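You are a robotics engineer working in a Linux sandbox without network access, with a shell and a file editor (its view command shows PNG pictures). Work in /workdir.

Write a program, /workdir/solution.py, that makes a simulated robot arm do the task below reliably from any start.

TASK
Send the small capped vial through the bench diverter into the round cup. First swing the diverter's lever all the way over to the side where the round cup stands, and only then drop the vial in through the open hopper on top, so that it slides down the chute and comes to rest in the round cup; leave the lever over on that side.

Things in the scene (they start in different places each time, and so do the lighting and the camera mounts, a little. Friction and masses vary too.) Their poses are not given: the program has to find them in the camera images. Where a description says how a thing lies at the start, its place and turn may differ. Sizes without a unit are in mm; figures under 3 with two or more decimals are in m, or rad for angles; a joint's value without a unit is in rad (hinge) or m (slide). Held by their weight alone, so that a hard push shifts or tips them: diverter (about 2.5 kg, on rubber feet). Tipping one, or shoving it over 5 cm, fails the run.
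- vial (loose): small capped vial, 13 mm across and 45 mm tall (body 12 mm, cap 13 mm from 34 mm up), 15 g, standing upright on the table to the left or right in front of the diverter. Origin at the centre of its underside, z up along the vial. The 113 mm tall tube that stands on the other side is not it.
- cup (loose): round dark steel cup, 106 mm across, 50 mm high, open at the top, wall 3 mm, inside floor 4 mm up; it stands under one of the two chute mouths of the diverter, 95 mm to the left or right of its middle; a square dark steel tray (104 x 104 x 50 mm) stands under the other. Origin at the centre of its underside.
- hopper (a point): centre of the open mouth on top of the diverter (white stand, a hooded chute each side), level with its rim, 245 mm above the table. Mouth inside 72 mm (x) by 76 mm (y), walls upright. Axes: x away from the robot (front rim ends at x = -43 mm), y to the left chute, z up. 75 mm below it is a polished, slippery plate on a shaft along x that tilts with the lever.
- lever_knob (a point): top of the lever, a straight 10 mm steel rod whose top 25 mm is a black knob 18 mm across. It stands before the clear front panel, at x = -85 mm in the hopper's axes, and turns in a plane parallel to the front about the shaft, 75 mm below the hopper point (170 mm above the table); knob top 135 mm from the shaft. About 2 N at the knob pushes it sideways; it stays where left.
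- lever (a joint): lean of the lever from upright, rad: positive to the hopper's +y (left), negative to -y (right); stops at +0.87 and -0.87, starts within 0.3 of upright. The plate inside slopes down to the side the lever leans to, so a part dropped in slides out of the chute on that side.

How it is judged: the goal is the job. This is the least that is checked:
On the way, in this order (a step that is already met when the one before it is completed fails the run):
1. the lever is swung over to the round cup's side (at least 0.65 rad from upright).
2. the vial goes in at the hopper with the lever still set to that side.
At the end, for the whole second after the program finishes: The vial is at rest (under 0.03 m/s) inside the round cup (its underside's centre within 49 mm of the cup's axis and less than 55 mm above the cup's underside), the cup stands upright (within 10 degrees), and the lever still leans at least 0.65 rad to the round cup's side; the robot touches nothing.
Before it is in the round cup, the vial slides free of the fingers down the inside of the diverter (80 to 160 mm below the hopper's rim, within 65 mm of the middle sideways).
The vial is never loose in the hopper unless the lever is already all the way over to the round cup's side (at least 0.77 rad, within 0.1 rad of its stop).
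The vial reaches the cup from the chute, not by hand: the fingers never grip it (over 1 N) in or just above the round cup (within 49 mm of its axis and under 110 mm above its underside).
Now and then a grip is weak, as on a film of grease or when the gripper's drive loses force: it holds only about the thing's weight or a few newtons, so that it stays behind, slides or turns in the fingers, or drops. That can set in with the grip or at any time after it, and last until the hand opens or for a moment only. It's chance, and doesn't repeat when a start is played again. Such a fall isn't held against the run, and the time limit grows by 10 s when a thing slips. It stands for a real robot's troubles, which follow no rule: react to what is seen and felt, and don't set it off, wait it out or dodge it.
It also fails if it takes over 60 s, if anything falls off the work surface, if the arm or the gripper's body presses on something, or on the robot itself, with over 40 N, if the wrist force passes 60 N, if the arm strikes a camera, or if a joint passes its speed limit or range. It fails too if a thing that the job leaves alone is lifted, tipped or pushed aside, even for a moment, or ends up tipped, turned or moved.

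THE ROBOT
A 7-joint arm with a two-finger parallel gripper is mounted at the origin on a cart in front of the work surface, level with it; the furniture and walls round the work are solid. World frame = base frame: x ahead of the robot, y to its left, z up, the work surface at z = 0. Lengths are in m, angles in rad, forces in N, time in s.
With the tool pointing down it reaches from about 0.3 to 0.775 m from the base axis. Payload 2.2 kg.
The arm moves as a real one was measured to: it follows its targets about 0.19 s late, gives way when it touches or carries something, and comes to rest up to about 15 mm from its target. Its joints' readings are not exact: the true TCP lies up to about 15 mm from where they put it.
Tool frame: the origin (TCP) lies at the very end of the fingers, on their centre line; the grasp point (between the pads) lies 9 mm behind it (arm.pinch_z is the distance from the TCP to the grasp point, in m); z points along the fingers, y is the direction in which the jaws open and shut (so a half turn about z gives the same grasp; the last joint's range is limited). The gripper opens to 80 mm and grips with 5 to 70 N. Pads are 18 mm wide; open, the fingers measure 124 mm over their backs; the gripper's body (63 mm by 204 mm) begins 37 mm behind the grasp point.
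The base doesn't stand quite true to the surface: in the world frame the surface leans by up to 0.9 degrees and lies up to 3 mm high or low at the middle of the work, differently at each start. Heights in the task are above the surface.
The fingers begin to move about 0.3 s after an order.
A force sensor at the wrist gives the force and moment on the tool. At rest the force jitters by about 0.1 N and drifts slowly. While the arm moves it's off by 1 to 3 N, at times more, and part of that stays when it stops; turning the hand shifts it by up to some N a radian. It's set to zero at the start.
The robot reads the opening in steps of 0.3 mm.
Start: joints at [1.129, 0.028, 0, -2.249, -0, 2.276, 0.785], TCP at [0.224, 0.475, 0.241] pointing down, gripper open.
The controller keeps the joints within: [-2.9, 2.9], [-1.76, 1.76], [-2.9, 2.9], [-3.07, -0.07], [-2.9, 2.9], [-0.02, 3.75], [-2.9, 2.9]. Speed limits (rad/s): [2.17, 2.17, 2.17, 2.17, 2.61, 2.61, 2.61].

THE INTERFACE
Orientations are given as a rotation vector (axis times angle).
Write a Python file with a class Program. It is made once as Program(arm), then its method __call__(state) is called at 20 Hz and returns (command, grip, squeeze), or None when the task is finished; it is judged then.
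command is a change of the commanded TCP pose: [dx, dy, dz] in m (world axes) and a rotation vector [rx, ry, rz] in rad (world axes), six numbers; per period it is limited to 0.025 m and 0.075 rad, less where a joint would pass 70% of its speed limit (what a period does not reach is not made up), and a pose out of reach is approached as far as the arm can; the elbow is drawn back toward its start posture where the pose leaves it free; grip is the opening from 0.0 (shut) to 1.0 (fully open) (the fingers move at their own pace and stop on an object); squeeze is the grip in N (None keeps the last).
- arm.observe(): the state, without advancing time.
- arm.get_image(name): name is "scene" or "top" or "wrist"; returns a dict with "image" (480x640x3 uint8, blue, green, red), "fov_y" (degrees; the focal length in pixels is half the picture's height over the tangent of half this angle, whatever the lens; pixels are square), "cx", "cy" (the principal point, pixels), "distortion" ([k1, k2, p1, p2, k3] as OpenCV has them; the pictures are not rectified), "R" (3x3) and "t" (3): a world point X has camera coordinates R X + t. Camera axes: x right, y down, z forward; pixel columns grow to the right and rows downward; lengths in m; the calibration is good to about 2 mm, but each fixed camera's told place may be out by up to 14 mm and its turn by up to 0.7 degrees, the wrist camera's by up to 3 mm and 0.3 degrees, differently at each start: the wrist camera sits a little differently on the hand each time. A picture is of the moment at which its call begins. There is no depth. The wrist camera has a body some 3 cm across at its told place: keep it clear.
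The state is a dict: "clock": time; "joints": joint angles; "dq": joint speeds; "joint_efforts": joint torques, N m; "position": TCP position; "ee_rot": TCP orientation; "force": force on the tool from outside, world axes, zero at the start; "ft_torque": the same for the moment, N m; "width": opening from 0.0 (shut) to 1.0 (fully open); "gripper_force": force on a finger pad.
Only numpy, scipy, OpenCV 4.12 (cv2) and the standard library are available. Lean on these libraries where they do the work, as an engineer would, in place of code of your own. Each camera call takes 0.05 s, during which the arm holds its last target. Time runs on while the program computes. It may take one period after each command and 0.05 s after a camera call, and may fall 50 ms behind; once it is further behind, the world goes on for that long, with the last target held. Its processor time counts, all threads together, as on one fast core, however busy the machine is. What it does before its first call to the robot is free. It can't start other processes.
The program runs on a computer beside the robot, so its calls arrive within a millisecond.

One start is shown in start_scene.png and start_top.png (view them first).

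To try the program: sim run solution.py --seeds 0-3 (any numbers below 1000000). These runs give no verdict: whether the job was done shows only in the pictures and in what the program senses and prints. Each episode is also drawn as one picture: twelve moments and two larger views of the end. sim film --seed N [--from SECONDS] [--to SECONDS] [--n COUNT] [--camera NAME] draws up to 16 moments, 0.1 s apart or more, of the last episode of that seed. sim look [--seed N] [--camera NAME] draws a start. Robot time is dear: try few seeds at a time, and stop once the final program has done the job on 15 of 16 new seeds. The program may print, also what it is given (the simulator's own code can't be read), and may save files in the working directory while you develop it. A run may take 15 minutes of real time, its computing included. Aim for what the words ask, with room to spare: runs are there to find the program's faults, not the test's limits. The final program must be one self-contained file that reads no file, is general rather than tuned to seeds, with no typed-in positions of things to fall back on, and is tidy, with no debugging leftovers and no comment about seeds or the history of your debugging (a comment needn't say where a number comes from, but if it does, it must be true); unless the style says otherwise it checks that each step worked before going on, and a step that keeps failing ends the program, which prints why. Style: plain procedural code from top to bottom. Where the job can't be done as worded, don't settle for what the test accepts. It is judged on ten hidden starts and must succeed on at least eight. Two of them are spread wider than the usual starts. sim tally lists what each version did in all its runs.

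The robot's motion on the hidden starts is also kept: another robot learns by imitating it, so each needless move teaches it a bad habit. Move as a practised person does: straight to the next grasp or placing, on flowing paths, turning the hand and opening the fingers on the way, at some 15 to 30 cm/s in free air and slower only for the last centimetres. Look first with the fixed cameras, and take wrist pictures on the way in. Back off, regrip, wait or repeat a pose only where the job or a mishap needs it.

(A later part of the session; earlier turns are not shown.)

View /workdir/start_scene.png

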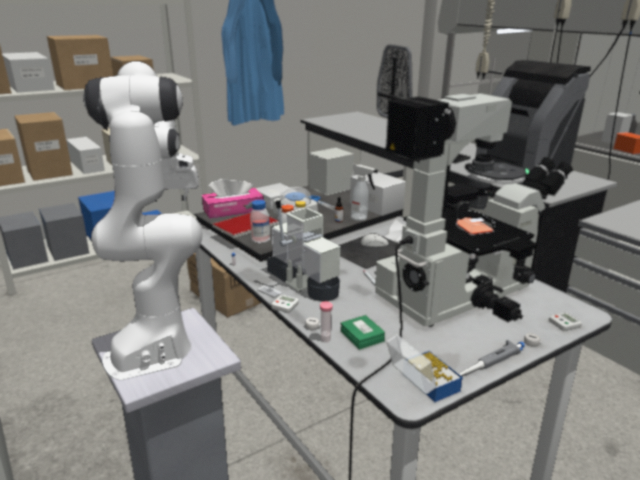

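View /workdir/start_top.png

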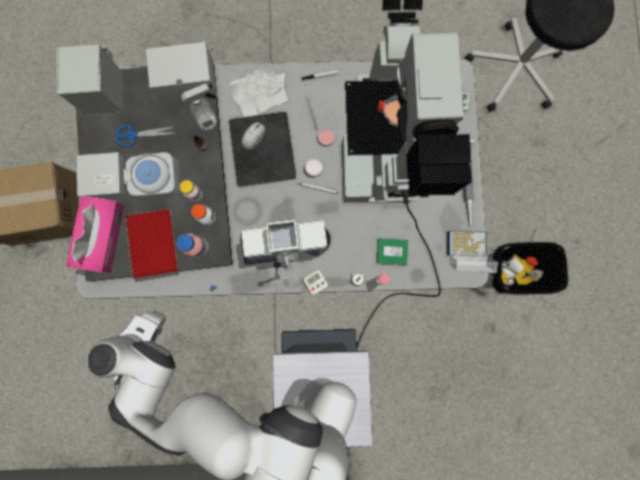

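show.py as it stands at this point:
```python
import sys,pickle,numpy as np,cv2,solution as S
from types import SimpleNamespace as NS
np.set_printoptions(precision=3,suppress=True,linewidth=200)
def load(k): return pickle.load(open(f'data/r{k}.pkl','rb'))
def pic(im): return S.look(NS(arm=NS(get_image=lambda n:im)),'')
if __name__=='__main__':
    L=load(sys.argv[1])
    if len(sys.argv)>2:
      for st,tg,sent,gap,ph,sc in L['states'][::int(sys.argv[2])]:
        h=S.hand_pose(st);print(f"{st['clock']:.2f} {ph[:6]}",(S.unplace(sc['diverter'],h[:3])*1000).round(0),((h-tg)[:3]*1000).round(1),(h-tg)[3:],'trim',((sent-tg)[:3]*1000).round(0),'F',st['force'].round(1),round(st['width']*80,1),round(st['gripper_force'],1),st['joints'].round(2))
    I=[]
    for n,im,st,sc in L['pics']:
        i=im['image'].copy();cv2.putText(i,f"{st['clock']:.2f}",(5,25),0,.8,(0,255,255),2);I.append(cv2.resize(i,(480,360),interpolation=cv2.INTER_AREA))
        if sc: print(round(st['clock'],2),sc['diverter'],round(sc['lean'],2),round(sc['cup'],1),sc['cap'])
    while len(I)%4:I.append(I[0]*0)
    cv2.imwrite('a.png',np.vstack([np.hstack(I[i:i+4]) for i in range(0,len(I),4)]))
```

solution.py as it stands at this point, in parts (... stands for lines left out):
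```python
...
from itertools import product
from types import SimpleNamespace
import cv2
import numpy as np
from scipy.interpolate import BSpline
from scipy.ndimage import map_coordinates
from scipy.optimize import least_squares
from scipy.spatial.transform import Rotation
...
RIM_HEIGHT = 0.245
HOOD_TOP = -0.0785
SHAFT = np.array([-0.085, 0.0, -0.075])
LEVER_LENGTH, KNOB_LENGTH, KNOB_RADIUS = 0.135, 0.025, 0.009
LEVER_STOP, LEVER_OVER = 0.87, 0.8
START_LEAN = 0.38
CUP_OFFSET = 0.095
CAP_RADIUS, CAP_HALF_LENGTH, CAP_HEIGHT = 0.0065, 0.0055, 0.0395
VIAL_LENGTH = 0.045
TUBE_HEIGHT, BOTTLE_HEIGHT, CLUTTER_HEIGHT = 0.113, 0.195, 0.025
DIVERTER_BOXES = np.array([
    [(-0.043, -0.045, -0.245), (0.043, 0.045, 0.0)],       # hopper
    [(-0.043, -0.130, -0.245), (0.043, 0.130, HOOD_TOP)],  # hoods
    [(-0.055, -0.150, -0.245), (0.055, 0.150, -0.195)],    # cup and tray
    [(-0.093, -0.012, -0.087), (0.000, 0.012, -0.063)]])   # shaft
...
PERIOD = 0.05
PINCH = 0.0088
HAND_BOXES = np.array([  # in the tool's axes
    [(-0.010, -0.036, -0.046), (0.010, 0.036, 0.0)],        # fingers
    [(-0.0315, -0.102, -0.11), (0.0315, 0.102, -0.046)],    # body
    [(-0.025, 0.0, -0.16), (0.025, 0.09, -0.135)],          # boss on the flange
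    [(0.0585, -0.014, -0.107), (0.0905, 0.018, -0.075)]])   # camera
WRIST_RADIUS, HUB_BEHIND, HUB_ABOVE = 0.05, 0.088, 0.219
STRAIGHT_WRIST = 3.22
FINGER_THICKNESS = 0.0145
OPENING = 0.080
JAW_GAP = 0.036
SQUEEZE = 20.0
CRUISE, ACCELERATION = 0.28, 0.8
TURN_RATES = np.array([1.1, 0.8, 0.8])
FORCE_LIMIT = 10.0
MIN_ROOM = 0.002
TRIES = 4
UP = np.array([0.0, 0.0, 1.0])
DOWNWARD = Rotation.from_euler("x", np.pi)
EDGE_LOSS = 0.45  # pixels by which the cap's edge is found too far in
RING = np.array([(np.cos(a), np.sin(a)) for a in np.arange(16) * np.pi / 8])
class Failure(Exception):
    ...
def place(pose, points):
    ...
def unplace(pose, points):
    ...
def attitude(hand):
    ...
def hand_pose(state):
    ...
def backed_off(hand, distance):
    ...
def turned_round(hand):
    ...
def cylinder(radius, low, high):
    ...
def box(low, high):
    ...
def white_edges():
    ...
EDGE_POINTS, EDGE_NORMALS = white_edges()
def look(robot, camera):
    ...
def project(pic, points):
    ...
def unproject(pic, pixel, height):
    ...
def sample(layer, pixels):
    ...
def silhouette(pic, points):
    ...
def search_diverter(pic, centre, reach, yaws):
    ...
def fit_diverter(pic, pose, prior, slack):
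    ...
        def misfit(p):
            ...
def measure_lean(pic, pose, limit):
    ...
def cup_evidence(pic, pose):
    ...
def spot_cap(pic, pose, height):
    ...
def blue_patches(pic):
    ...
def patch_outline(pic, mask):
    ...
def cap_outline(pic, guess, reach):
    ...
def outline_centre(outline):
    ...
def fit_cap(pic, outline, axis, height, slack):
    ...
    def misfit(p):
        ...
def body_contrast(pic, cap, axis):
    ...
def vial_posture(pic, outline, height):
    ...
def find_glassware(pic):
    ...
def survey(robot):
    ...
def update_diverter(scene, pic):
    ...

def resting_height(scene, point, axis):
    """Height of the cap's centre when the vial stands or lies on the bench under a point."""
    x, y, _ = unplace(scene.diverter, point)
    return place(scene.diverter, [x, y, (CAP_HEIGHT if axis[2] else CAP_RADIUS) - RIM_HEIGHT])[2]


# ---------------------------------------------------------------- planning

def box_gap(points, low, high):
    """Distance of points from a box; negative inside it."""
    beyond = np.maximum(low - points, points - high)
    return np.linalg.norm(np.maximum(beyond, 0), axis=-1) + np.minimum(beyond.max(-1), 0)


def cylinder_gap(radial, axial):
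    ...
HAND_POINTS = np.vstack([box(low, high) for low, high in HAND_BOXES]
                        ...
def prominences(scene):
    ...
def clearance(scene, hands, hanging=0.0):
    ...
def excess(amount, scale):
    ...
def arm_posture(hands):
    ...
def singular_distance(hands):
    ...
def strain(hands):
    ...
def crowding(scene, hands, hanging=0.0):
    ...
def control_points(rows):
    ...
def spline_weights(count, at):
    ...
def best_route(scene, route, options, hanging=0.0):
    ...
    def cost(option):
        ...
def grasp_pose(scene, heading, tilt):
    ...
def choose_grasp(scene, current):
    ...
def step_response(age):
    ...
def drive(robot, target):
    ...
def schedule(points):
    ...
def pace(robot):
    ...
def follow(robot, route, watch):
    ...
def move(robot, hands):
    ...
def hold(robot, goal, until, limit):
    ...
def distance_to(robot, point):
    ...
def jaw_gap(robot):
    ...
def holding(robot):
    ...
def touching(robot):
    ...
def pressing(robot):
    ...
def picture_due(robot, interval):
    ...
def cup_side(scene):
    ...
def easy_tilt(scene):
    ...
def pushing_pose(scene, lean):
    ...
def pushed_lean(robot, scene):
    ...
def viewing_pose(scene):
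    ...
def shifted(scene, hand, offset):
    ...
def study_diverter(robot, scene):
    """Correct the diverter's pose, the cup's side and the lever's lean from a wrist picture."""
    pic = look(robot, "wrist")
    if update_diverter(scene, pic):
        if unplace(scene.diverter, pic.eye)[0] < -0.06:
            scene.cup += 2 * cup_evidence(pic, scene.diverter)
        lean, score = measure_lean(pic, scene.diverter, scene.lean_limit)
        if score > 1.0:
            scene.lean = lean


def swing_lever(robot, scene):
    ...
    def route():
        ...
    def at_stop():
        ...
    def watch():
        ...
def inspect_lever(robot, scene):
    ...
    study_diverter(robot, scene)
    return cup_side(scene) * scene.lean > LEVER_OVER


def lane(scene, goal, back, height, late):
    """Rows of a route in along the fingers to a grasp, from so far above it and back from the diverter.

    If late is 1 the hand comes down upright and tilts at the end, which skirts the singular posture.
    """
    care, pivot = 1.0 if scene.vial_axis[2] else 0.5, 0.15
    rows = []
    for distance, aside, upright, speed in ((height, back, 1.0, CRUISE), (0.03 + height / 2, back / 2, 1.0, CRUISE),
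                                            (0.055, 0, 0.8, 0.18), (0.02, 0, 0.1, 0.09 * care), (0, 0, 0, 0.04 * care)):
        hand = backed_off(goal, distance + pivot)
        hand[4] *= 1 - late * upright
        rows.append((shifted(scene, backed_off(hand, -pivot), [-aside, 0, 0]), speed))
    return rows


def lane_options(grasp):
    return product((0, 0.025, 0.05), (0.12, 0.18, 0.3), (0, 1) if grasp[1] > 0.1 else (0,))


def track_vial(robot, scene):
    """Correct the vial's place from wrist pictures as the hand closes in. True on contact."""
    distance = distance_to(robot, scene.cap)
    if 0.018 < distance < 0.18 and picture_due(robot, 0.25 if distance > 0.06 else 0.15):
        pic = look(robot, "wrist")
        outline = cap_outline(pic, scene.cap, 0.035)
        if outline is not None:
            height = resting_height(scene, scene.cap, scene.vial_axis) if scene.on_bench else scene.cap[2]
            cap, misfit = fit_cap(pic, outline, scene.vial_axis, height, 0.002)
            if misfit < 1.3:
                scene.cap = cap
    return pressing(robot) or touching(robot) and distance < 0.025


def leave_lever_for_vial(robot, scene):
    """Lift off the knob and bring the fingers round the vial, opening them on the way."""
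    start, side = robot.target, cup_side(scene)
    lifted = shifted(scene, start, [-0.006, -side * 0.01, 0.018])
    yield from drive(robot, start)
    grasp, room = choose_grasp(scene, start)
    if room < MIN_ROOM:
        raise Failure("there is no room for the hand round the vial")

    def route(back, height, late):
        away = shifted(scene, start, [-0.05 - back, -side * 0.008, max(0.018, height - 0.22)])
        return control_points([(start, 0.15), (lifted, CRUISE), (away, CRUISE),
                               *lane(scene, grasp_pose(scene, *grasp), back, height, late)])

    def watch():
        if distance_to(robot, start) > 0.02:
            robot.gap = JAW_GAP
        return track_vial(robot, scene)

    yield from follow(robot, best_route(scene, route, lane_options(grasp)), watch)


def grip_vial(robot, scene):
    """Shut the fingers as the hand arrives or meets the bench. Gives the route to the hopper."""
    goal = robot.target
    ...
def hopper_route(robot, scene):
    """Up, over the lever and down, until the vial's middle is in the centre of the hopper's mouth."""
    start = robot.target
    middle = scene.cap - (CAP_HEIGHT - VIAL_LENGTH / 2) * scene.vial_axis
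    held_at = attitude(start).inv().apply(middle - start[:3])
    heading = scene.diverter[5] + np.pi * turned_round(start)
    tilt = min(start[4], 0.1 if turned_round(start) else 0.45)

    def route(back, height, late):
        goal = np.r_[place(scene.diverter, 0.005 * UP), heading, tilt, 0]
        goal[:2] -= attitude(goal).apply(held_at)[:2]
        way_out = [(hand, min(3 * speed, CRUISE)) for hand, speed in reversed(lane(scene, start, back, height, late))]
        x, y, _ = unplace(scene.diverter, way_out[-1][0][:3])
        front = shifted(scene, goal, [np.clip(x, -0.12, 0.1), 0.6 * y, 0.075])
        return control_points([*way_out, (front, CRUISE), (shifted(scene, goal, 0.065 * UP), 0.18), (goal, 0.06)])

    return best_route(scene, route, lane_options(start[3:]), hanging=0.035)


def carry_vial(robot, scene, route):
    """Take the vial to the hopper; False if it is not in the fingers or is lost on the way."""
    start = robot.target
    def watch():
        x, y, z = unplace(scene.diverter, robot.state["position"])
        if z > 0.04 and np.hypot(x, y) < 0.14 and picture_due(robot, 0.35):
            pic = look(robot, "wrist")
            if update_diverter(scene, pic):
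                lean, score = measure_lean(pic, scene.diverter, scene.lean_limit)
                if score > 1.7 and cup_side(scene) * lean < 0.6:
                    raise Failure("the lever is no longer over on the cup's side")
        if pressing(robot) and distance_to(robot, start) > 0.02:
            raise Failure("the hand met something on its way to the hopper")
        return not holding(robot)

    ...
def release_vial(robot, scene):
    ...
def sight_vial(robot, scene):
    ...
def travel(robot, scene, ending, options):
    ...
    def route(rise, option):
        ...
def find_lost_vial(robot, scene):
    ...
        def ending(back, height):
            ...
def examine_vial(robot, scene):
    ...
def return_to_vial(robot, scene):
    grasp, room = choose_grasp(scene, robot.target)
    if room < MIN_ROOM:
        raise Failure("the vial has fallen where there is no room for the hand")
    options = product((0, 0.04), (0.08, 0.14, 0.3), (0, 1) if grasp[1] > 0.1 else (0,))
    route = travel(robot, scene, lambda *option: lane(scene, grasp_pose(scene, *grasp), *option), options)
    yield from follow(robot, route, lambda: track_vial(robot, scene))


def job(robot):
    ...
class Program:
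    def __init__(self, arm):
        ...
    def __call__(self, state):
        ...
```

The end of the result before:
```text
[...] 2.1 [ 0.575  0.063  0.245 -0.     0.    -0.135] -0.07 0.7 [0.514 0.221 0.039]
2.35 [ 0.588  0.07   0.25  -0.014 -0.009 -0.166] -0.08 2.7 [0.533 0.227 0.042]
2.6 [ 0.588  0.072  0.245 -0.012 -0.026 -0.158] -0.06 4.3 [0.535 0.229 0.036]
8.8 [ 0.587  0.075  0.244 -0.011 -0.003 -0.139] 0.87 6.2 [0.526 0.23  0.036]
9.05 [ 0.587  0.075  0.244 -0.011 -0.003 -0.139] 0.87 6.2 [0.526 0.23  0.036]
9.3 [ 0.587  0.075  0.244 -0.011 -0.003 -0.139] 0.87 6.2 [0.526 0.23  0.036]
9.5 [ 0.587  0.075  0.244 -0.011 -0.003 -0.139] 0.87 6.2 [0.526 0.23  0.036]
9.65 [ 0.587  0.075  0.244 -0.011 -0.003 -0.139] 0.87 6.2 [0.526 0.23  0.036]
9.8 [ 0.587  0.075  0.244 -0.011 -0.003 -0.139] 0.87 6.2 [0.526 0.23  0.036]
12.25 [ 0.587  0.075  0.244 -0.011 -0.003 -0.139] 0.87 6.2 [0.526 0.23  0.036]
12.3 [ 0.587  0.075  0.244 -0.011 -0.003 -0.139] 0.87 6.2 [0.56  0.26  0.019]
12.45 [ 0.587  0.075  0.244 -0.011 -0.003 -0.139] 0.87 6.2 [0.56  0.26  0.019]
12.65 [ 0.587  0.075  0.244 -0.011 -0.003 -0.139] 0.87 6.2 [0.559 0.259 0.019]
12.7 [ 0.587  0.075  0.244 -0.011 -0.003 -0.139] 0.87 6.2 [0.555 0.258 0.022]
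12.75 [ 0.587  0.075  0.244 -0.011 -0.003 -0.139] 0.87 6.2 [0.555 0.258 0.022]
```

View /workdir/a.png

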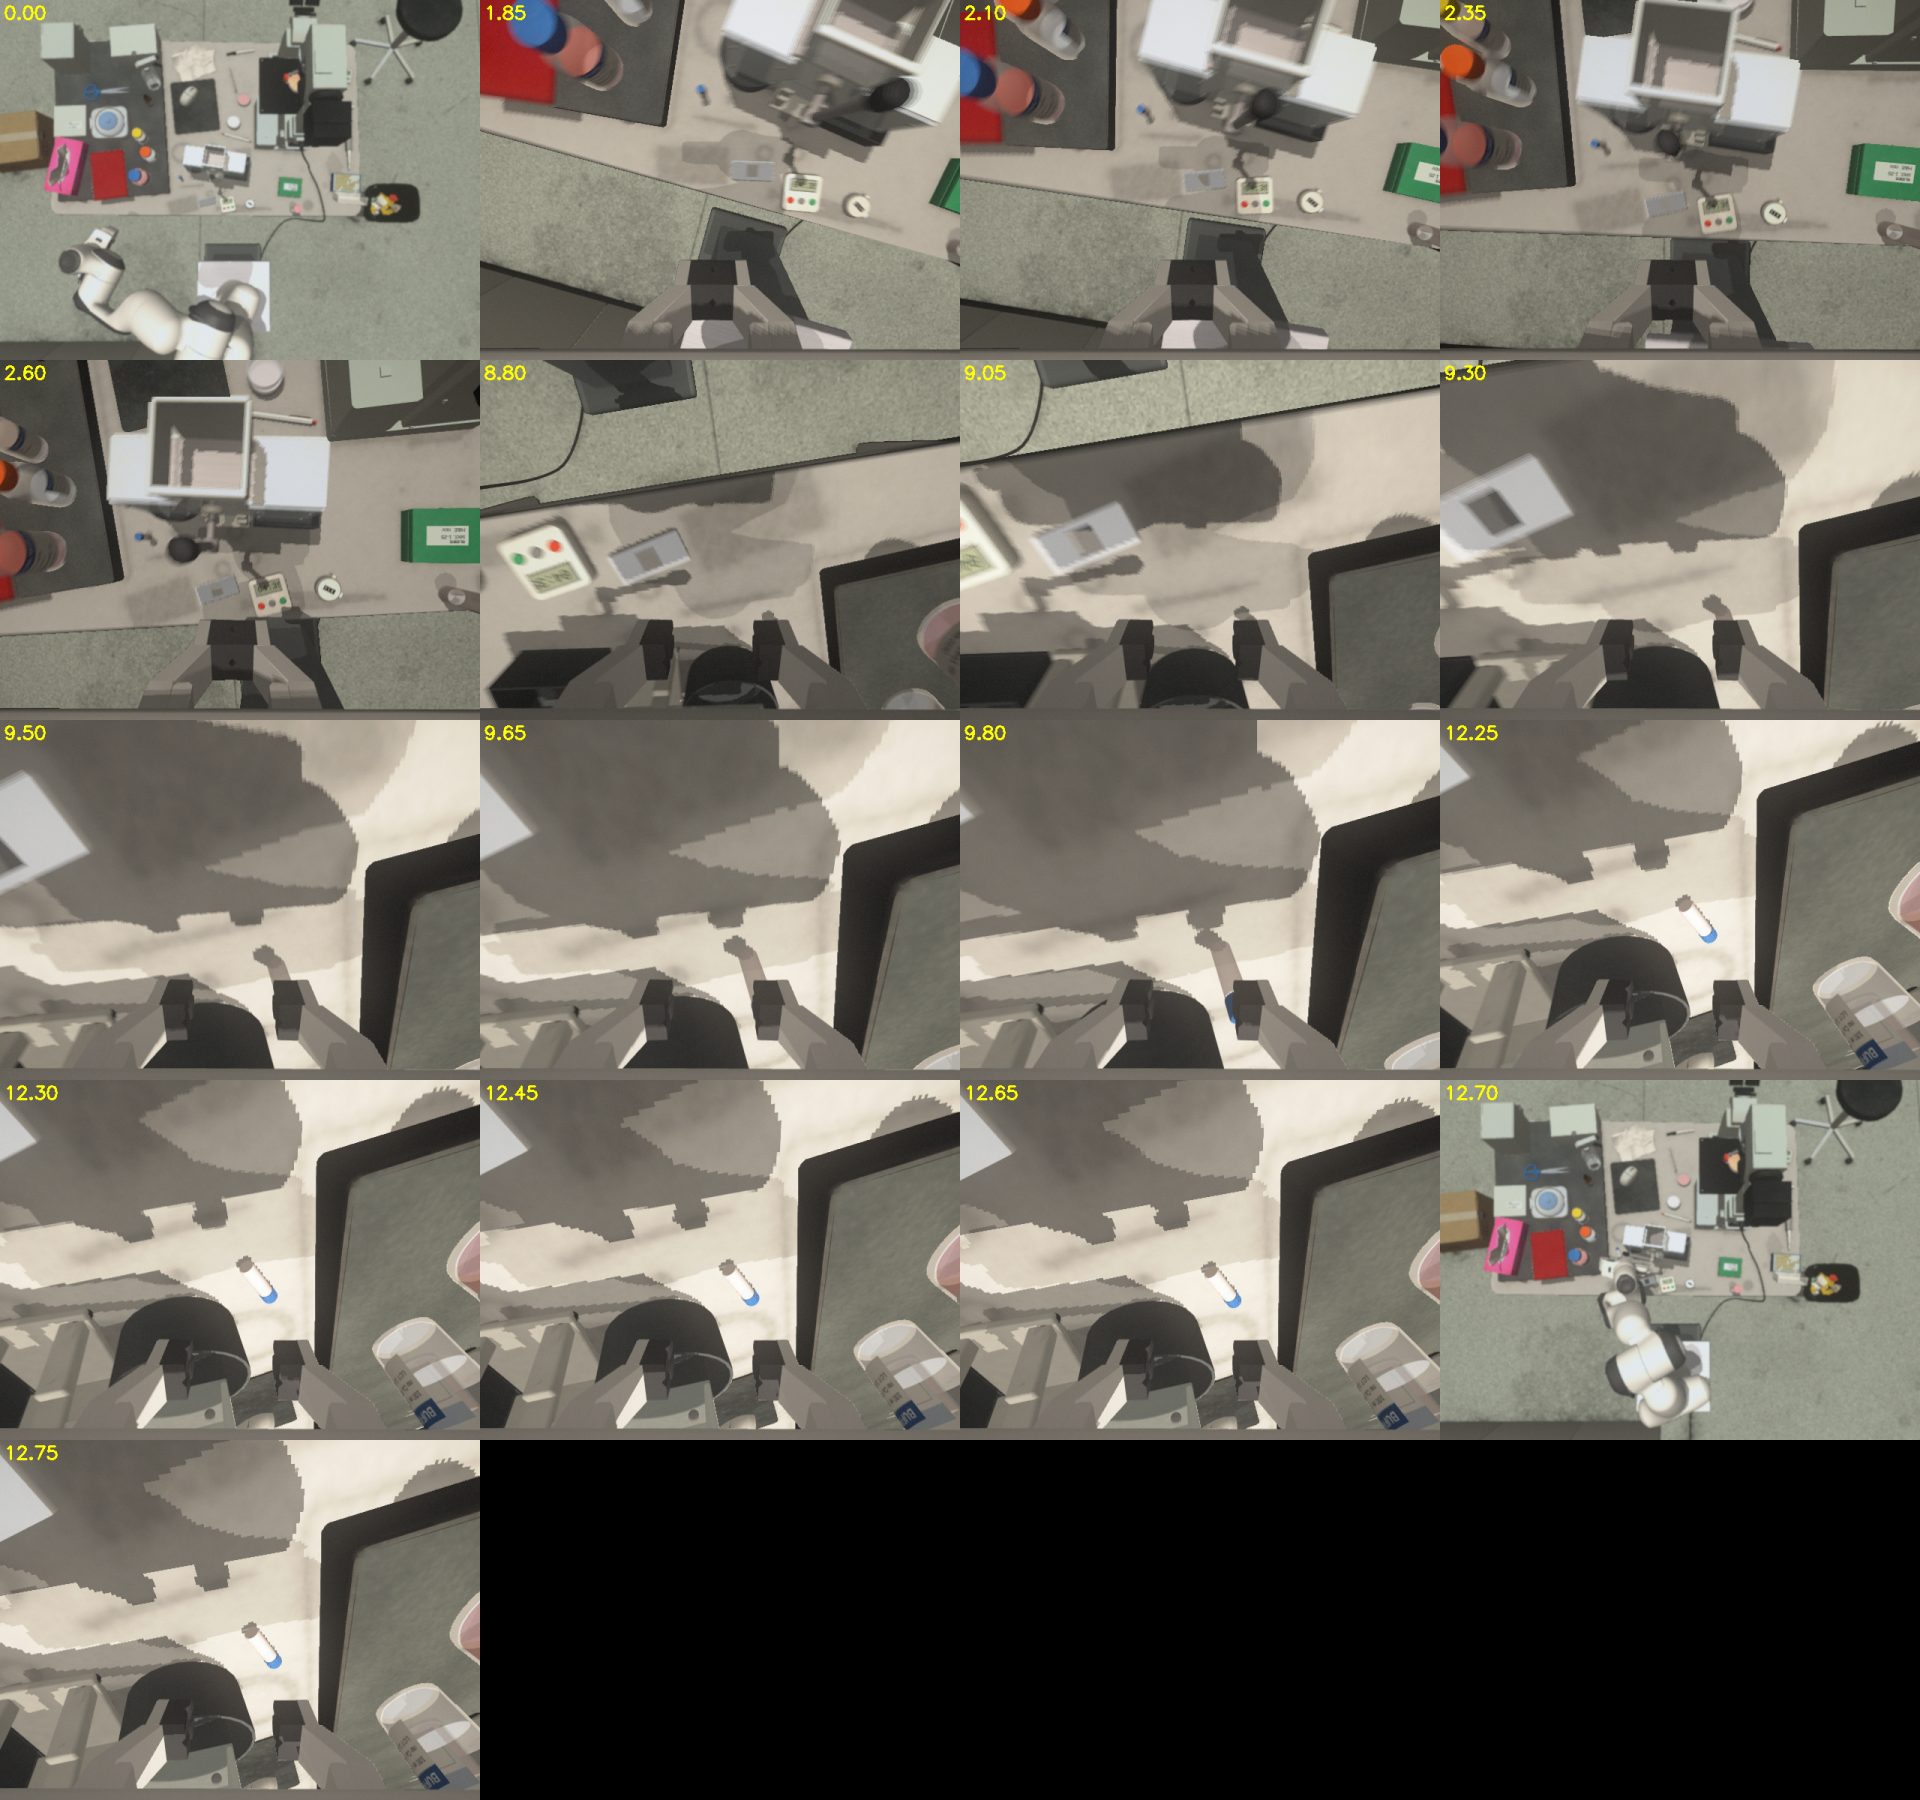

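```bash
cd /workdir && python3 - <<'E'
s=open('solution.py').read()
s=s.replace('''def lane_options(grasp):
    return product((0, 0.025, 0.05), (0.12, 0.18, 0.3), (0, 1) if grasp[1] > 0.1 else (0,))
''','''def lane_options(goal, heights=(0.12, 0.18, 0.3)):
    """A hand that is turned round does not tilt late, because its fingers would hide the vial."""
    return product((0, 0.025, 0.05), heights, (0, 1) if goal[4] > 0.1 and not turned_round(goal) else (0,))
''')
s=s.replace("lane_options(grasp)), watch)","lane_options(grasp_pose(scene, *grasp))), watch)").replace("lane_options(start[3:])","lane_options(start)")
s=s.replace("    options = product((0, 0.04), (0.08, 0.14, 0.3), (0, 1) if grasp[1] > 0.1 else (0,))\n","    options = lane_options(grasp_pose(scene, *grasp), heights=(0.08, 0.14, 0.3))\n")
s=s.replace('''        pic = look(robot, "wrist")
        outline = cap_outline(pic, scene.cap, 0.035)
        if outline is not None:
            height = resting_height(scene, scene.cap, scene.vial_axis) if scene.on_bench else scene.cap[2]
            cap, misfit = fit_cap(pic, outline, scene.vial_axis, height, 0.002)
            if misfit < 1.3:
                scene.cap = cap
''','''        update_cap(scene, look(robot, "wrist"))
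''')
s=s.replace('''# ---------------------------------------------------------------- planning
''','''def update_cap(scene, pic):
    """Correct the cap's place from a wrist picture, if it shows the whole cap."""
    outline = cap_outline(pic, scene.cap, 0.035)
    if outline is not None:
        height = resting_height(scene, scene.cap, scene.vial_axis) if scene.on_bench else scene.cap[2]
        cap, misfit = fit_cap(pic, outline, scene.vial_axis, height, 0.002)
        if misfit < 1.3:
            scene.cap = cap


# ---------------------------------------------------------------- planning
''')
s=s.replace('''    if update_diverter(scene, pic):
        if unplace(scene.diverter, pic.eye)''','''    if update_diverter(scene, pic):
        update_cap(scene, pic)
        if unplace(scene.diverter, pic.eye)''').replace('''"""Correct the diverter's pose, the cup's side and the lever's lean from a wrist picture."""''','''"""Correct the places of diverter and vial, the cup's side and the lever's lean from a wrist picture."""''')
open('solution.py','w').write(s)
E
cat > t16.py <<'E'
from show import *
import time
for k in sys.argv[1:]:
    L=load(k);P=[p for p in L['pics'] if p[0]=='wrist' and p[2]['clock']<4];o=[]
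    fin=[s[5] for s in L['states'] if s[4]=='grip_vial']
    if not fin: continue
    fin=fin[0];sc=NS(**P[0][3]);sc.on_bench=True;ref=S.unplace(fin['diverter'],fin['cap'])
    e0=S.unplace(sc.diverter,sc.cap)-ref
    for n,im,st,_ in P:
        p=pic(im)
        if S.update_diverter(sc,p):
            t=time.process_time();c=sc.cap;S.update_cap(sc,p);o.append((((S.unplace(sc.diverter,sc.cap)-ref)*1e3).round()[:2],c is not sc.cap,round((time.process_time()-t)*1e3)))
    print(k,ref[:2],(e0*1e3).round()[:2],*o)
E
export OMP_NUM_THREADS=1 OPENBLAS_NUM_THREADS=1; python3 t16.py 0 1 2 3 6 7 9 10 11 12 13 14 15;  for s in 100 124 179 1097 1119 1095; do python3 fake.py $s | tail -1 | sed 's/np.float64//g'| python3 -c "import sys,re;print(re.sub(r'(\.\d\d)\d+',r'\1',sys.stdin.read()),end='')"; done
```

```text
0 [-0.13   0.108] [  4. -10.] (array([ 3., -7.]), True, 12) (array([ 3., -9.]), True, 9)
1 [-0.13   0.239] [  2. -13.] (array([  3., -12.]), True, 8) (array([  2., -11.]), True, 10)
2 [-0.087 -0.186] [-1. -6.] (array([ 2., -4.]), True, 8) (array([ 1., -6.]), True, 10)
3 [-0.099  0.136] [  1. -12.] (array([ 3., -8.]), True, 9) (array([ 3., -9.]), True, 10)
6 [-0.087  0.115] [-5. -9.] (array([ -3., -11.]), True, 10) (array([-4., -6.]), True, 11)
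7 [-0.063  0.158] [-19. -12.] (array([-12.,  -8.]), True, 9) (array([-23.,  -7.]), True, 10)
9 [-0.133  0.169] [ 3. -5.] (array([ 3., -3.]), True, 11) (array([ 5., -6.]), True, 10) (array([ 5., -5.]), True, 11)
10 [-0.096 -0.208] [ 8. -6.] (array([ 9., -8.]), True, 13) (array([ 9., -8.]), False, 4) (array([ 9., -7.]), True, 13) (array([ 8., -7.]), True, 12)
11 [-0.122 -0.15 ] [  4. -12.] (array([  2., -11.]), True, 14) (array([  2., -13.]), True, 12) (array([  4., -10.]), True, 12)
12 [-0.129 -0.071] [  1. -11.] (array([  2., -11.]), True, 13) (array([  2., -12.]), True, 12) (array([  2., -12.]), False, 5)
13 [-0.091 -0.205] [ 3. -9.] (array([  3., -11.]), True, 12) (array([  3., -11.]), False, 4) (array([  4., -10.]), True, 13) (array([  3., -11.]), True, 13)
14 [-0.082  0.148] [ 0. -0.] (array([-2.,  1.]), True, 11) (array([-4.,  3.]), True, 12) (array([2., 2.]), True, 12)
15 [-0.099 -0.125] [  3. -17.] (array([  3., -17.]), False, 4) (array([  4., -13.]), True, 12) (array([  4., -12.]), True, 11)
({'hub': (67.82), 'body': (8.76), 'finger': (15.28), 'trim': (0.93), 'cpu': 0.11, 't': 13.50, 'q4': (-2.62), 'q6': (3.28), 'q5': (0.34), 'q7': (2.05), 'dq': (1.46), 'done': 1.0}, (100, array([0.53, 0.27]), array([-0.08,  0.15]), 1, array([2.99, 0.42 ]), []))
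({'hub': 99, 'body': (12.09), 'finger': (14.46), 'trim': (0.99), 'cpu': 0.10, 't': 14.30, 'q4': (-2.77), 'q6': (3.40), 'q5': (0.52), 'q7': (2.34), 'dq': (1.50), 'done': 1.0}, (124, array([0.49, 0.23]), array([-0.08,  0.13]), 1, array([3.14, 0.42 ]), []))
({'hub': (59.11), 'body': (9.44), 'finger': (13.88), 'trim': (0.70), 'cpu': 0.12, 't': 12.40, 'q4': (-2.75), 'q6': (3.00), 'q5': (0.29), 'q7': (2.09), 'dq': (1.04), 'done': 1.0}, (179, array([0.49, 0.22]), array([-0.09 ,  0.10]), -1, array([2.69, 0.18 ]), []))
({'hub': (73.18), 'body': (18.56), 'finger': (20.99), 'trim': (2.04), 'cpu': 0.18, 't': 15.45, 'q4': (-2.93), 'q6': (3.48), 'q5': (0.68), 'q7': (2.26), 'dq': (1.57), 'done': 1.0}, (1097, array([0.46, 0.19 ]), array([-0.08,  0.12]), 1, array([3.14, 0.42 ]), []))
({'hub': (75.23), 'body': (18.76), 'finger': (16.41), 'trim': (2.02), 'cpu': 0.09, 't': 15.75, 'q4': (-2.91), 'q6': (3.53), 'q5': (1.17), 'q7': (2.35), 'dq': (1.55), 'done': 1.0}, (1119, array([0.5  , 0.20]), array([-0.08,  0.12]), 1, array([3.29, 0.48 ]), []))
({'hub': (3.96), 'body': (15.96), 'finger': (21.86), 'trim': (79.93), 'cpu': 0.10, 't': 20.45, 'q4': (-2.93), 'q6': (3.30), 'q5': (2.10), 'q7': (2.08), 'dq': (1.91), 'done': 1.0}, (1095, array([0.49, 0.19]), array([-0.09,  0.08]), -1, array([3.29, 0.48 ]), []))
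```

```bash
cd /workdir && cat > t17.py <<'E'
from show import *
for k in sys.argv[1:]:
    L=load(k);print('log',k)
    for n,im,st,sc in L['pics']:
        if n!='wrist' or st['clock']>L['end']: continue
        sc=NS(**sc);sc.on_bench=True;p=pic(im);i=min(range(len(L['states'])-1),key=lambda i:abs(L['states'][i][0]['clock']-st['clock']));a,b=L['states'][i-1][0],L['states'][i+1][0];v=(b['position']-a['position'])/(b['clock']-a['clock'])
        o=f"{st['clock']:.2f} z{st['position'][2]:.2f} v{v.round(2)}"
        if st['position'][2]>.27 and S.update_diverter(sc,p):
            q,sh=S.fit_diverter(p,sc.diverter,sc.diverter,[.02,.02,.02,.1,.1,.1]);o+=f' div {q} {sh:.2f}'
        if st['gripper_force']<1:
            ol=S.cap_outline(p,sc.cap,.035)
            if ol is not None:o+=f' cap {S.fit_cap(p,ol,S.UP,.0395,.001)[0]*1e3}'
        print(o,'eye',(S.Rotation.from_rotvec(st['ee_rot']).inv().apply(p.eye-st['position'])*1e3).round(1))
E
OMP_NUM_THREADS=1 python3 t17.py 9 11 12 13 15 4
```

```text
log 9
2.02 z0.35 v[ 0.11 -0.17 -0.  ] div [ 0.539  0.056  0.256 -0.028 -0.012 -0.15 ] 0.45 cap [437.239 234.391  39.55 ] eye [ 74.5   2.4 -90.6]
2.27 z0.35 v[ 0.09 -0.16 -0.02] div [ 0.538  0.055  0.252 -0.012 -0.01  -0.145] 0.71 cap [435.341 235.238  39.494] eye [ 74.5   2.4 -90.6]
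2.52 z0.34 v[ 0.07 -0.08 -0.08] div [ 0.537  0.056  0.251 -0.006 -0.008 -0.142] 0.97 cap [433.821 235.607  39.495] eye [ 74.5   2.4 -90.6]
6.08 z0.22 v[ 0.06  0.19 -0.17] cap [432.112 238.009  39.611] eye [ 74.5   2.4 -90.6]
6.33 z0.17 v[ 0.02  0.02 -0.19] cap [431.297 237.903  39.639] eye [ 74.5   2.4 -90.6]
6.58 z0.12 v[-0.    0.02 -0.2 ] cap [429.464 239.18   39.718] eye [ 74.5   2.4 -90.7]
6.78 z0.09 v[-0.01  0.01 -0.14] cap [428.135 240.157  39.954] eye [ 74.5   2.4 -90.6]
6.93 z0.07 v[-0.   0.  -0.1] cap [427.294 240.585  40.181] eye [ 74.5   2.4 -90.6]
9.38 z0.30 v[ 0.07 -0.16  0.16] eye [ 74.5   2.4 -90.6]
9.73 z0.33 v[ 0.16 -0.13 -0.04] div [ 0.536  0.053  0.251 -0.011 -0.004 -0.144] 0.91 eye [ 74.5   2.4 -90.6]
10.08 z0.29 v[ 0.08 -0.03 -0.13] div [ 0.535  0.054  0.251 -0.011 -0.005 -0.144] 0.84 eye [ 74.5   2.4 -90.6]
11.43 z0.30 v[-0.01 -0.    0.05] div [ 0.535  0.053  0.251 -0.014 -0.005 -0.144] 0.78 eye [ 74.5   2.4 -90.6]
log 11
2.11 z0.36 v[ 0.07 -0.21  0.01] eye [ 74.5   2.4 -90.6]
2.36 z0.36 v[ 0.06 -0.19 -0.  ] div [ 0.53  -0.038  0.25   0.031 -0.022 -0.132] 0.47 cap [ 394.12  -181.174   39.477] eye [ 74.5   2.4 -90.6]
2.61 z0.36 v[ 0.14 -0.27 -0.06] div [ 0.532 -0.03   0.247 -0.049 -0.025 -0.165] 0.53 cap [ 394.421 -180.376   39.469] eye [ 74.5   2.4 -90.6]
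2.86 z0.33 v[ 0.07 -0.06 -0.1 ] div [ 0.53  -0.029  0.241 -0.027 -0.008 -0.143] 0.97 cap [ 392.027 -176.66    39.476] eye [ 74.5   2.4 -90.6]
6.06 z0.19 v[-0.01 -0.23 -0.12] cap [ 389.398 -171.115   39.38 ] eye [ 74.5   2.4 -90.6]
6.31 z0.16 v[ 0.03 -0.13 -0.13] cap [ 389.152 -169.641   39.403] eye [ 74.5   2.4 -90.6]
6.56 z0.13 v[ 0.06 -0.01 -0.15] cap [ 389.82  -167.787   39.431] eye [ 74.5   2.4 -90.6]
6.76 z0.10 v[ 0.04 -0.   -0.16] cap [ 390.408 -167.031   39.384] eye [ 74.5   2.4 -90.6]
6.96 z0.07 v[ 0.01 -0.01 -0.11] cap [ 390.516 -166.411   39.321] eye [ 74.5   2.4 -90.6]
9.46 z0.28 v[0.1  0.11 0.19] eye [ 74.5   2.4 -90.6]
9.81 z0.32 v[ 0.2   0.07 -0.03] div [ 0.53  -0.028  0.242 -0.035 -0.005 -0.141] 0.80 eye [ 74.5   2.4 -90.6]
10.16 z0.28 v[ 0.1   0.02 -0.14] div [ 0.529 -0.028  0.242 -0.036 -0.008 -0.14 ] 0.86 eye [ 74.5   2.4 -90.6]
11.51 z0.29 v[-0.02  0.    0.07] div [ 0.528 -0.029  0.244 -0.035 -0.01  -0.14 ] 0.84 eye [ 74.5   2.4 -90.6]
log 12
2.20 z0.35 v[ 0.08 -0.17 -0.01] div [ 0.555 -0.024  0.253 -0.03   0.001  0.027] 0.48 cap [ 430.441 -119.473   39.5  ] eye [ 74.5   2.4 -90.6]
2.45 z0.35 v[ 0.12 -0.1  -0.03] div [ 0.554 -0.024  0.251 -0.019  0.002  0.032] 0.87 cap [ 428.723 -118.032   39.499] eye [ 74.5   2.4 -90.6]
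2.70 z0.33 v[ 0.08 -0.1  -0.09] div [ 0.553 -0.022  0.25  -0.018  0.007  0.033] 0.95 eye [ 74.5   2.4 -90.6]
5.70 z0.22 v[-0.19  0.03 -0.2 ] cap [ 424.563 -109.12    39.563] eye [ 74.5   2.4 -90.6]
5.95 z0.17 v[-0.12  0.02 -0.19] cap [ 425.371 -106.891   39.629] eye [ 74.5   2.4 -90.6]
6.20 z0.13 v[ 0.04 -0.01 -0.13] cap [ 425.776 -104.757   39.656] eye [ 74.5   2.4 -90.6]
6.45 z0.10 v[ 0.11 -0.01 -0.12] cap [ 426.006 -102.833   39.684] eye [ 74.5   2.4 -90.6]
6.70 z0.07 v[ 0.1   0.   -0.07] cap [ 426.229 -101.905   39.965] eye [ 74.5   2.4 -90.6]
6.90 z0.06 v[ 0.08 -0.03 -0.04] cap [ 426.137 -101.389   39.885] eye [ 74.5   2.4 -90.6]
7.10 z0.05 v[ 0.06 -0.03 -0.03] cap [ 426.091 -100.937   39.822] eye [ 74.5   2.4 -90.6]
7.25 z0.05 v[ 0.06 -0.01 -0.04] cap [ 425.982 -100.71    39.786] eye [ 74.5   2.4 -90.6]
10.15 z0.29 v[0.16 0.04 0.19] div [ 0.551 -0.019  0.248 -0.01   0.014  0.039] 0.76 eye [ 74.5   2.4 -90.6]
10.50 z0.33 v[ 0.22  0.05 -0.03] div [ 0.551 -0.021  0.247 -0.014  0.015  0.038] 0.96 eye [ 74.5   2.4 -90.6]
10.85 z0.29 v[ 0.1   0.01 -0.16] div [ 0.551 -0.02   0.249 -0.013  0.009  0.037] 0.73 eye [ 74.5   2.4 -90.6]
12.20 z0.29 v[-0.02  0.    0.07] div [ 0.55  -0.02   0.249 -0.012  0.002  0.037] 0.67 eye [ 74.5   2.4 -90.6]
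log 13
1.75 z0.36 v[ 0.09 -0.2   0.01] div [ 0.534  0.041  0.25  -0.004 -0.016 -0.129] 0.53 cap [ 422.755 -166.458   39.494] eye [ 74.5   2.4 -90.6]
2.00 z0.36 v[ 0.09 -0.2  -0.02] div [ 0.533  0.041  0.248 -0.011 -0.014 -0.13 ] 0.90 eye [ 74.5   2.4 -90.6]
2.25 z0.35 v[ 0.06 -0.13 -0.05] div [ 0.532  0.043  0.247 -0.012 -0.011 -0.128] 0.95 cap [ 420.602 -164.03    39.509] eye [ 74.5   2.4 -90.6]
2.50 z0.33 v[ 0.04 -0.03 -0.11] div [ 0.532  0.044  0.246 -0.01  -0.011 -0.123] 0.93 cap [ 419.891 -162.188   39.5  ] eye [ 74.5   2.4 -90.6]
5.15 z0.19 v[-0.06 -0.15 -0.18] cap [ 416.153 -156.053   39.451] eye [ 74.5   2.4 -90.6]
5.40 z0.14 v[-0.   -0.07 -0.15] cap [ 415.822 -153.991   39.405] eye [ 74.5   2.4 -90.6]
5.65 z0.11 v[ 0.09 -0.04 -0.12] cap [ 416.451 -152.423   39.314] eye [ 74.5   2.4 -90.6]
5.90 z0.08 v[ 0.07 -0.01 -0.09] cap [ 416.971 -151.149   39.323] eye [ 74.5   2.4 -90.6]
6.10 z0.07 v[ 0.05 -0.01 -0.05] cap [ 417.391 -150.737   39.387] eye [ 74.5   2.4 -90.6]
6.25 z0.06 v[ 0.04 -0.02 -0.03] cap [ 417.646 -150.597   39.442] eye [ 74.5   2.4 -90.6]
6.40 z0.06 v[ 0.04 -0.03 -0.02] cap [ 417.86  -150.477   39.47 ] eye [ 74.5   2.4 -90.6]
6.60 z0.05 v[ 0.05 -0.02 -0.02] cap [ 418.133 -150.344   39.435] eye [ 74.5   2.4 -90.6]
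6.75 z0.05 v[ 0.05 -0.02 -0.04] cap [ 418.345 -150.202   39.483] eye [ 74.5   2.4 -90.6]
9.75 z0.33 v[0.2  0.13 0.04] div [ 0.531  0.047  0.244 -0.005 -0.002 -0.12 ] 0.91 eye [ 74.5   2.4 -90.6]
10.10 z0.31 v[ 0.18  0.1  -0.11] div [ 0.531  0.047  0.244 -0.009 -0.004 -0.123] 0.82 eye [ 74.5   2.4 -90.6]
11.75 z0.29 v[-0.02 -0.    0.05] div [ 0.53   0.046  0.246 -0.008 -0.008 -0.119] 0.73 eye [ 74.5   2.4 -90.6]
log 15
2.11 z0.35 v[ 0.07 -0.17 -0.01] div [ 0.527 -0.03   0.248 -0.012 -0.01   0.037] 0.55 eye [ 74.5   2.4 -90.6]
2.36 z0.34 v[ 0.09 -0.1  -0.04] div [ 0.526 -0.028  0.248 -0.03  -0.01   0.033] 0.87 cap [ 438.235 -177.679   39.484] eye [ 74.5   2.4 -90.6]
2.61 z0.33 v[ 0.07 -0.05 -0.11] div [ 0.525 -0.026  0.246 -0.031 -0.005  0.036] 0.83 cap [ 437.142 -175.892   39.486] eye [ 74.5   2.4 -90.6]
5.96 z0.16 v[ 0.08 -0.04 -0.17] cap [ 432.068 -165.977   39.45 ] eye [ 74.5   2.4 -90.6]
6.21 z0.11 v[ 0.11 -0.04 -0.18] cap [ 432.716 -163.563   39.301] eye [ 74.5   2.4 -90.6]
6.46 z0.08 v[ 0.1  -0.01 -0.1 ] cap [ 432.62  -162.048   39.29 ] eye [ 74.5   2.4 -90.6]
6.71 z0.06 v[ 0.07 -0.03 -0.04] cap [ 432.695 -161.825   39.58 ] eye [ 74.5   2.4 -90.6]
6.91 z0.05 v[ 0.06 -0.04 -0.02] cap [ 432.679 -161.757   39.57 ] eye [ 74.5   2.4 -90.6]
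7.06 z0.05 v[ 0.06 -0.03 -0.02] cap [ 432.468 -161.399   39.523] eye [ 74.5   2.4 -90.6]
7.21 z0.05 v[ 0.06 -0.02 -0.02] cap [ 432.357 -161.257   39.534] eye [ 74.5   2.4 -90.6]
10.26 z0.31 v[0.19 0.07 0.14] div [ 0.523 -0.022  0.245 -0.023 -0.005  0.053] 0.69 eye [ 74.5   2.4 -90.6]
10.61 z0.32 v[ 0.21  0.08 -0.08] div [ 0.524 -0.023  0.244 -0.027 -0.003  0.05 ] 0.91 eye [ 74.5   2.4 -90.6]
12.26 z0.29 v[-0.02  0.    0.07] div [ 0.523 -0.023  0.245 -0.023  0.001  0.051] 0.73 eye [ 74.5   2.4 -90.6]
log 4
1.90 z0.35 v[ 0.08 -0.23  0.01] cap [485.762 231.405  39.468] eye [ 74.5   2.4 -90.6]
2.20 z0.35 v[ 0.09 -0.21 -0.02] div [ 0.583 -0.01   0.248 -0.024  0.002 -0.125] 0.55 cap [483.071 229.061  39.493] eye [ 74.5   2.4 -90.6]
2.50 z0.34 v[ 0.13 -0.21 -0.07] div [ 0.581 -0.009  0.247 -0.021  0.002 -0.122] 0.78 cap [480.599 227.997  39.491] eye [ 74.5   2.4 -90.6]
5.00 z0.27 v[-0.16  0.07 -0.04] cap [480.106 234.257  39.485] eye [ 74.5   2.4 -90.6]
5.45 z0.21 v[-0.04  0.19 -0.18] cap [481.037 240.172  39.449] eye [ 74.5   2.4 -90.6]
5.70 z0.17 v[ 0.04  0.15 -0.19] cap [481.195 242.524  39.436] eye [ 74.5   2.4 -90.6]
5.95 z0.12 v[ 0.11  0.06 -0.19] cap [480.676 242.493  39.444] eye [ 74.5   2.4 -90.6]
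6.20 z0.08 v[ 0.07  0.03 -0.16] cap [479.793 241.873  39.501] eye [ 74.5   2.4 -90.6]
8.90 z0.21 v[ 0. -0.  0.] eye [ 74.5   2.4 -90.6]
9.93 z0.12 v[ 0.02  0.02 -0.06] cap [415.672 212.662  39.227] eye [ 74.5   2.4 -90.6]
9.98 z0.11 v[ 0.02  0.02 -0.06] cap [416.03  212.776  39.221] eye [ 74.5   2.4 -90.6]
10.13 z0.11 v[ 0.  0. -0.] cap [416.709 213.132  39.208] eye [ 74.5   2.4 -90.6]
10.25 z0.11 v[0. 0. 0.] cap [416.82  213.216  39.197] eye [ 74.5   2.4 -90.6]
10.40 z0.11 v[-0.01  0.   -0.01] cap [416.721 213.21   39.185] eye [ 74.5   2.4 -90.6]
10.65 z0.10 v[ 0.02  0.02 -0.12] cap [417.559 214.055  39.126] eye [ 74.5   2.4 -90.6]
10.90 z0.06 v[ 0.01  0.   -0.18] cap [422.008 216.514  38.693] eye [ 74.5   2.4 -90.6]
11.15 z0.02 v[ 0.01  0.   -0.1 ] cap [425.583 218.19   35.928] eye [ 74.5   2.4 -90.6]
14.65 z0.32 v[ 0.14 -0.19  0.05] eye [ 74.5   2.4 -90.6]
15.00 z0.32 v[ 0.17 -0.16 -0.06] div [ 0.579 -0.013  0.247 -0.029  0.007 -0.123] 0.83 eye [ 74.5   2.4 -90.6]
16.70 z0.30 v[-0.01  0.    0.04] div [ 0.578 -0.012  0.246 -0.03   0.008 -0.123] 0.85 eye [ 74.5   2.4 -90.6]
```

```bash
cd /workdir && python3 - <<'E'
s=open('solution.py').read()
s=s.replace('''        hand[4] *= 1 - late * upright
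''','''        hand[4] *= 1 - upright * (late or turned_round(goal) and distance == height)
''').replace('''skirts the singular posture.
    """''','''skirts the singular posture.
    A half turn is made upright too.
    """''')
open('solution.py','w').write(s)
E
export OMP_NUM_THREADS=1 OPENBLAS_NUM_THREADS=1; for s in 100 124 179 1097 1119 1095; do python3 fake.py $s | tail -1 | sed 's/np.float64//g'| python3 -c "import sys,re;print(re.sub(r'(\.\d\d)\d+',r'\1',sys.stdin.read()),end='')"; done;  python3 fake.py 1095 | sed -n 50,190p | awk 'NR%2'
```

```text
({'hub': (59.12), 'body': (8.86), 'finger': (15.40), 'trim': (0.45), 'cpu': 0.11, 't': 12.95, 'q4': (-2.66), 'q6': (3.28), 'q5': (0.16), 'q7': (2.04), 'dq': (1.13), 'done': 1.0}, (100, array([0.53, 0.27]), array([-0.08,  0.15]), 1, array([2.99, 0.42 ]), []))
({'hub': (94.83), 'body': (4.58), 'finger': (17.24), 'trim': (0.80), 'cpu': 0.08, 't': 13.00, 'q4': (-2.67), 'q6': (3.39), 'q5': (0.31), 'q7': (2.30), 'dq': (1.17), 'done': 1.0}, (124, array([0.49, 0.23]), array([-0.08,  0.13]), 1, array([3.14, 0.42 ]), []))
({'hub': (58.09), 'body': (9.45), 'finger': (14.09), 'trim': (0.77), 'cpu': 0.13, 't': 12.45, 'q4': (-2.75), 'q6': (3.00), 'q5': (0.26), 'q7': (2.09), 'dq': (1.04), 'done': 1.0}, (179, array([0.49, 0.22]), array([-0.09 ,  0.10]), -1, array([2.69, 0.18 ]), []))
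({'hub': 99, 'body': (18.04), 'finger': (18.53), 'trim': (19.52), 'cpu': 0.11, 't': 14.70, 'q4': (-2.86), 'q6': (3.49), 'q5': (0.47), 'q7': (2.34), 'dq': (1.74), 'done': 1.0}, (1097, array([0.46, 0.19 ]), array([-0.08,  0.12]), 1, array([3.14, 0.42 ]), []))
({'hub': 99, 'body': (7.76), 'finger': (16.26), 'trim': (0.47), 'cpu': 0.08, 't': 13.45, 'q4': (-2.76), 'q6': (3.51), 'q5': (0.37), 'q7': (2.41), 'dq': (1.17), 'done': 1.0}, (1119, array([0.5  , 0.20]), array([-0.08,  0.12]), 1, array([3.29, 0.48 ]), []))
({'hub': 99, 'body': (14.61), 'finger': (18.36), 'trim': (0.49), 'cpu': 0.08, 't': 12.80, 'q4': (-2.73), 'q6': (3.52), 'q5': (0.28), 'q7': (2.36), 'dq': (1.16), 'done': 1.0}, (1095, array([0.49, 0.19]), array([-0.09,  0.08]), -1, array([3.29, 0.48 ]), []))
5.00 leave [-0.138 -0.052  0.006] [0.42 0.34 0.  ] [ 0.31 -0.3  -0.22 -2.71 -0.15  2.75  0.58] [207.  50.  27.] [-0.  0.  0.]
5.20 leave [-0.145 -0.044 -0.004] [0.644 0.313 0.   ] [ 0.35 -0.29 -0.24 -2.72 -0.16  2.74  0.38] [204.  43.  29.] [0. 0. 0.]
5.40 leave [-0.151 -0.036 -0.014] [0.862 0.288 0.   ] [ 0.38 -0.28 -0.26 -2.72 -0.16  2.73  0.19] [200.  31.  32.] [ 0.  0. -0.]
5.60 leave [-0.157 -0.029 -0.024] [ 1.079  0.262 -0.   ] [ 0.42 -0.27 -0.28 -2.73 -0.17  2.73 -0.01] [195.  22.  36.] [ 0.  0. -0.]
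5.80 leave [-0.162 -0.021 -0.034] [ 1.296  0.236 -0.   ] [ 0.46 -0.25 -0.3  -2.73 -0.16  2.72 -0.21] [191.  16.  41.] [ 0.  0. -0.]
6.00 leave [-0.167 -0.014 -0.044] [ 1.513  0.211 -0.   ] [ 0.49 -0.23 -0.31 -2.73 -0.16  2.72 -0.41] [186.  26.  44.] [ 0.  0. -0.]
6.20 leave [-0.172 -0.006 -0.054] [ 1.731  0.185 -0.   ] [ 0.52 -0.21 -0.32 -2.73 -0.15  2.72 -0.62] [182.  35.  47.] [ 0.  0. -0.]
6.40 leave [-0.177  0.002 -0.065] [ 1.948  0.161 -0.   ] [ 0.55 -0.18 -0.33 -2.73 -0.13  2.72 -0.82] [178.  36.  50.] [ 0.  0. -0.]
6.60 leave [-0.181  0.01  -0.075] [2.166 0.14  0.   ] [ 0.58 -0.15 -0.33 -2.73 -0.11  2.72 -1.03] [175.  42.  55.] [ 0.  0. -0.]
6.80 leave [-0.184  0.018 -0.085] [2.385 0.123 0.   ] [ 0.6  -0.12 -0.33 -2.73 -0.09  2.73 -1.25] [173.  52.  65.] [ 0.  0. -0.]
7.00 leave [-0.187  0.026 -0.096] [2.604 0.111 0.   ] [ 0.62 -0.09 -0.32 -2.72 -0.07  2.75 -1.46] [172.  62.  78.] [ 0.  0. -0.]
7.20 leave [-0.188  0.035 -0.106] [2.824 0.107 0.   ] [ 0.63 -0.05 -0.31 -2.72 -0.04  2.78 -1.68] [171.  71.  89.] [ 0.  0. -0.]
7.40 leave [-0.187  0.045 -0.117] [3.043 0.119 0.   ] [ 0.63 -0.   -0.29 -2.71 -0.    2.83 -1.91] [170.  71.  90.] [0. 0. 0.]
7.60 leave [-0.179  0.057 -0.128] [3.238 0.172 0.001] [ 0.62  0.05 -0.25 -2.71  0.06  2.93 -2.13] [168.  58.  79.] [ 0. -0.  0.]
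7.80 leave [-0.163  0.066 -0.133] [3.307 0.273 0.   ] [ 0.57  0.11 -0.16 -2.71  0.17  3.09 -2.28] [169.  40.  66.] [-0. -0.  0.]
8.00 leave [-0.147  0.07  -0.136] [ 3.298  0.368 -0.003] [ 0.42  0.17  0.01 -2.7   0.28  3.24 -2.36] [169.  29.  55.] [0. 0. 0.]
8.20 leave [-0.131  0.076 -0.143] [ 3.289  0.45  -0.002] [ 0.27  0.25  0.16 -2.67  0.26  3.38 -2.36] [160.  19.  48.] [0. 0. 0.]
8.40 leave [-0.115  0.082 -0.162] [3.29  0.487 0.004] [ 0.24  0.36  0.18 -2.62  0.21  3.47 -2.33] [144.  17.  51.] [ 0.  0. -0.]
8.60 leave [-0.103  0.087 -0.19 ] [3.292 0.484 0.002] [ 0.26  0.47  0.15 -2.55  0.19  3.5  -2.32] [128.  17.  35.] [ 0. -0. -0.]
8.80 leave [-0.095  0.089 -0.208] [ 3.293  0.48  -0.001] [ 0.28  0.53  0.12 -2.5   0.18  3.52 -2.31] [117.  19.  26.] [ 0. -0.  0.]
9.00 grip_ [-0.09   0.09  -0.216] [ 3.292  0.479 -0.001] [ 0.29  0.56  0.11 -2.48  0.17  3.52 -2.3 ] [111.  25.  23.] [0. 0. 0.]
9.20 carry [-0.089  0.091 -0.217] [ 3.292  0.48  -0.   ] [ 0.3   0.57  0.11 -2.48  0.15  3.53 -2.29] [110.  24.  22.] [0. 0. 0.]
9.40 carry [-0.091  0.09  -0.213] [3.291 0.48  0.   ] [ 0.3   0.55  0.1  -2.49  0.14  3.52 -2.28] [112.  23.  25.] [0. 0. 0.]
9.60 carry [-0.103  0.086 -0.189] [3.292 0.48  0.   ] [ 0.3   0.46  0.1  -2.56  0.13  3.49 -2.26] [124.  16.  37.] [-0. -0. -0.]
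9.80 carry [-0.121  0.079 -0.154] [ 3.292  0.474 -0.   ] [ 0.3   0.31  0.1  -2.65  0.13  3.44 -2.25] [146.  17.  54.] [-0. -0. -0.]
10.00 carry [-0.141  0.072 -0.137] [ 3.292  0.407 -0.002] [ 0.35  0.2   0.05 -2.7   0.15  3.3  -2.25] [161.  25.  58.] [-0.  0.  0.]
10.20 carry [-0.164  0.065 -0.131] [3.292 0.273 0.003] [ 0.49  0.1  -0.1  -2.71  0.12  3.09 -2.22] [168.  42.  71.] [0. 0. 0.]
10.40 carry [-0.183  0.056 -0.121] [3.287 0.136 0.003] [ 0.55  0.03 -0.17 -2.7   0.02  2.86 -2.15] [169.  56.  82.] [ 0. -0.  0.]
10.60 carry [-0.185  0.047 -0.091] [ 3.269  0.054 -0.003] [ 0.52 -0.06 -0.17 -2.65 -0.03  2.65 -2.11] [173.  53.  81.] [ 0. -0.  0.]
10.80 carry [-0.169  0.04  -0.04 ] [ 3.241  0.039 -0.003] [ 0.49 -0.14 -0.17 -2.57 -0.04  2.47 -2.1 ] [187.  44.  69.] [ 0.  0. -0.]
11.00 carry [-0.143  0.036  0.012] [3.212 0.063 0.   ] [ 0.46 -0.19 -0.16 -2.47 -0.04  2.35 -2.1 ] [209.  56.  81.] [ 0.  0. -0.]
11.20 carry [-0.11   0.029  0.054] [3.187 0.088 0.002] [ 0.44 -0.17 -0.17 -2.33 -0.03  2.26 -2.11] [230.  86.  79.] [ 0.  0. -0.]
11.40 carry [-0.067  0.019  0.076] [3.173 0.1   0.001] [ 0.42 -0.08 -0.18 -2.18 -0.02  2.2  -2.14] [233. 101.  78.] [ 0.  0. -0.]
11.60 carry [-0.025  0.009  0.069] [ 3.172  0.101 -0.   ] [ 0.39  0.04 -0.19 -2.05  0.01  2.2  -2.19] [217.  94.  99.] [ 0.  0. -0.]
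11.80 carry [-0.001  0.003  0.045] [ 3.173  0.1   -0.   ] [ 0.37  0.14 -0.19 -2.    0.03  2.23 -2.23] [191.  82.  99.] [0. 0. 0.]
12.00 carry [0.006 0.001 0.022] [3.173 0.1   0.   ] [ 0.35  0.18 -0.18 -2.    0.04  2.28 -2.24] [168.  65.  99.] [0. 0. 0.]
12.20 relea [0.006 0.001 0.008] [3.172 0.1   0.   ] [ 0.34  0.2  -0.16 -2.02  0.04  2.31 -2.24] [154.  50.  99.] [0. 0. 0.]
12.40 relea [0.006 0.001 0.005] [3.173 0.1   0.   ] [ 0.33  0.2  -0.15 -2.02  0.04  2.32 -2.24] [151.  47.  99.] [0. 0. 0.]
12.60 relea [0.006 0.001 0.018] [3.173 0.1   0.   ] [ 0.32  0.19 -0.14 -2.01  0.04  2.29 -2.23] [164.  60.  99.] [0. 0. 0.]
12.80 relea [0.006 0.001 0.046] [ 3.173  0.1   -0.   ] [ 0.31  0.15 -0.14 -1.97  0.03  2.23 -2.23] [192.  87.  99.] [-0. -0.  0.]
```

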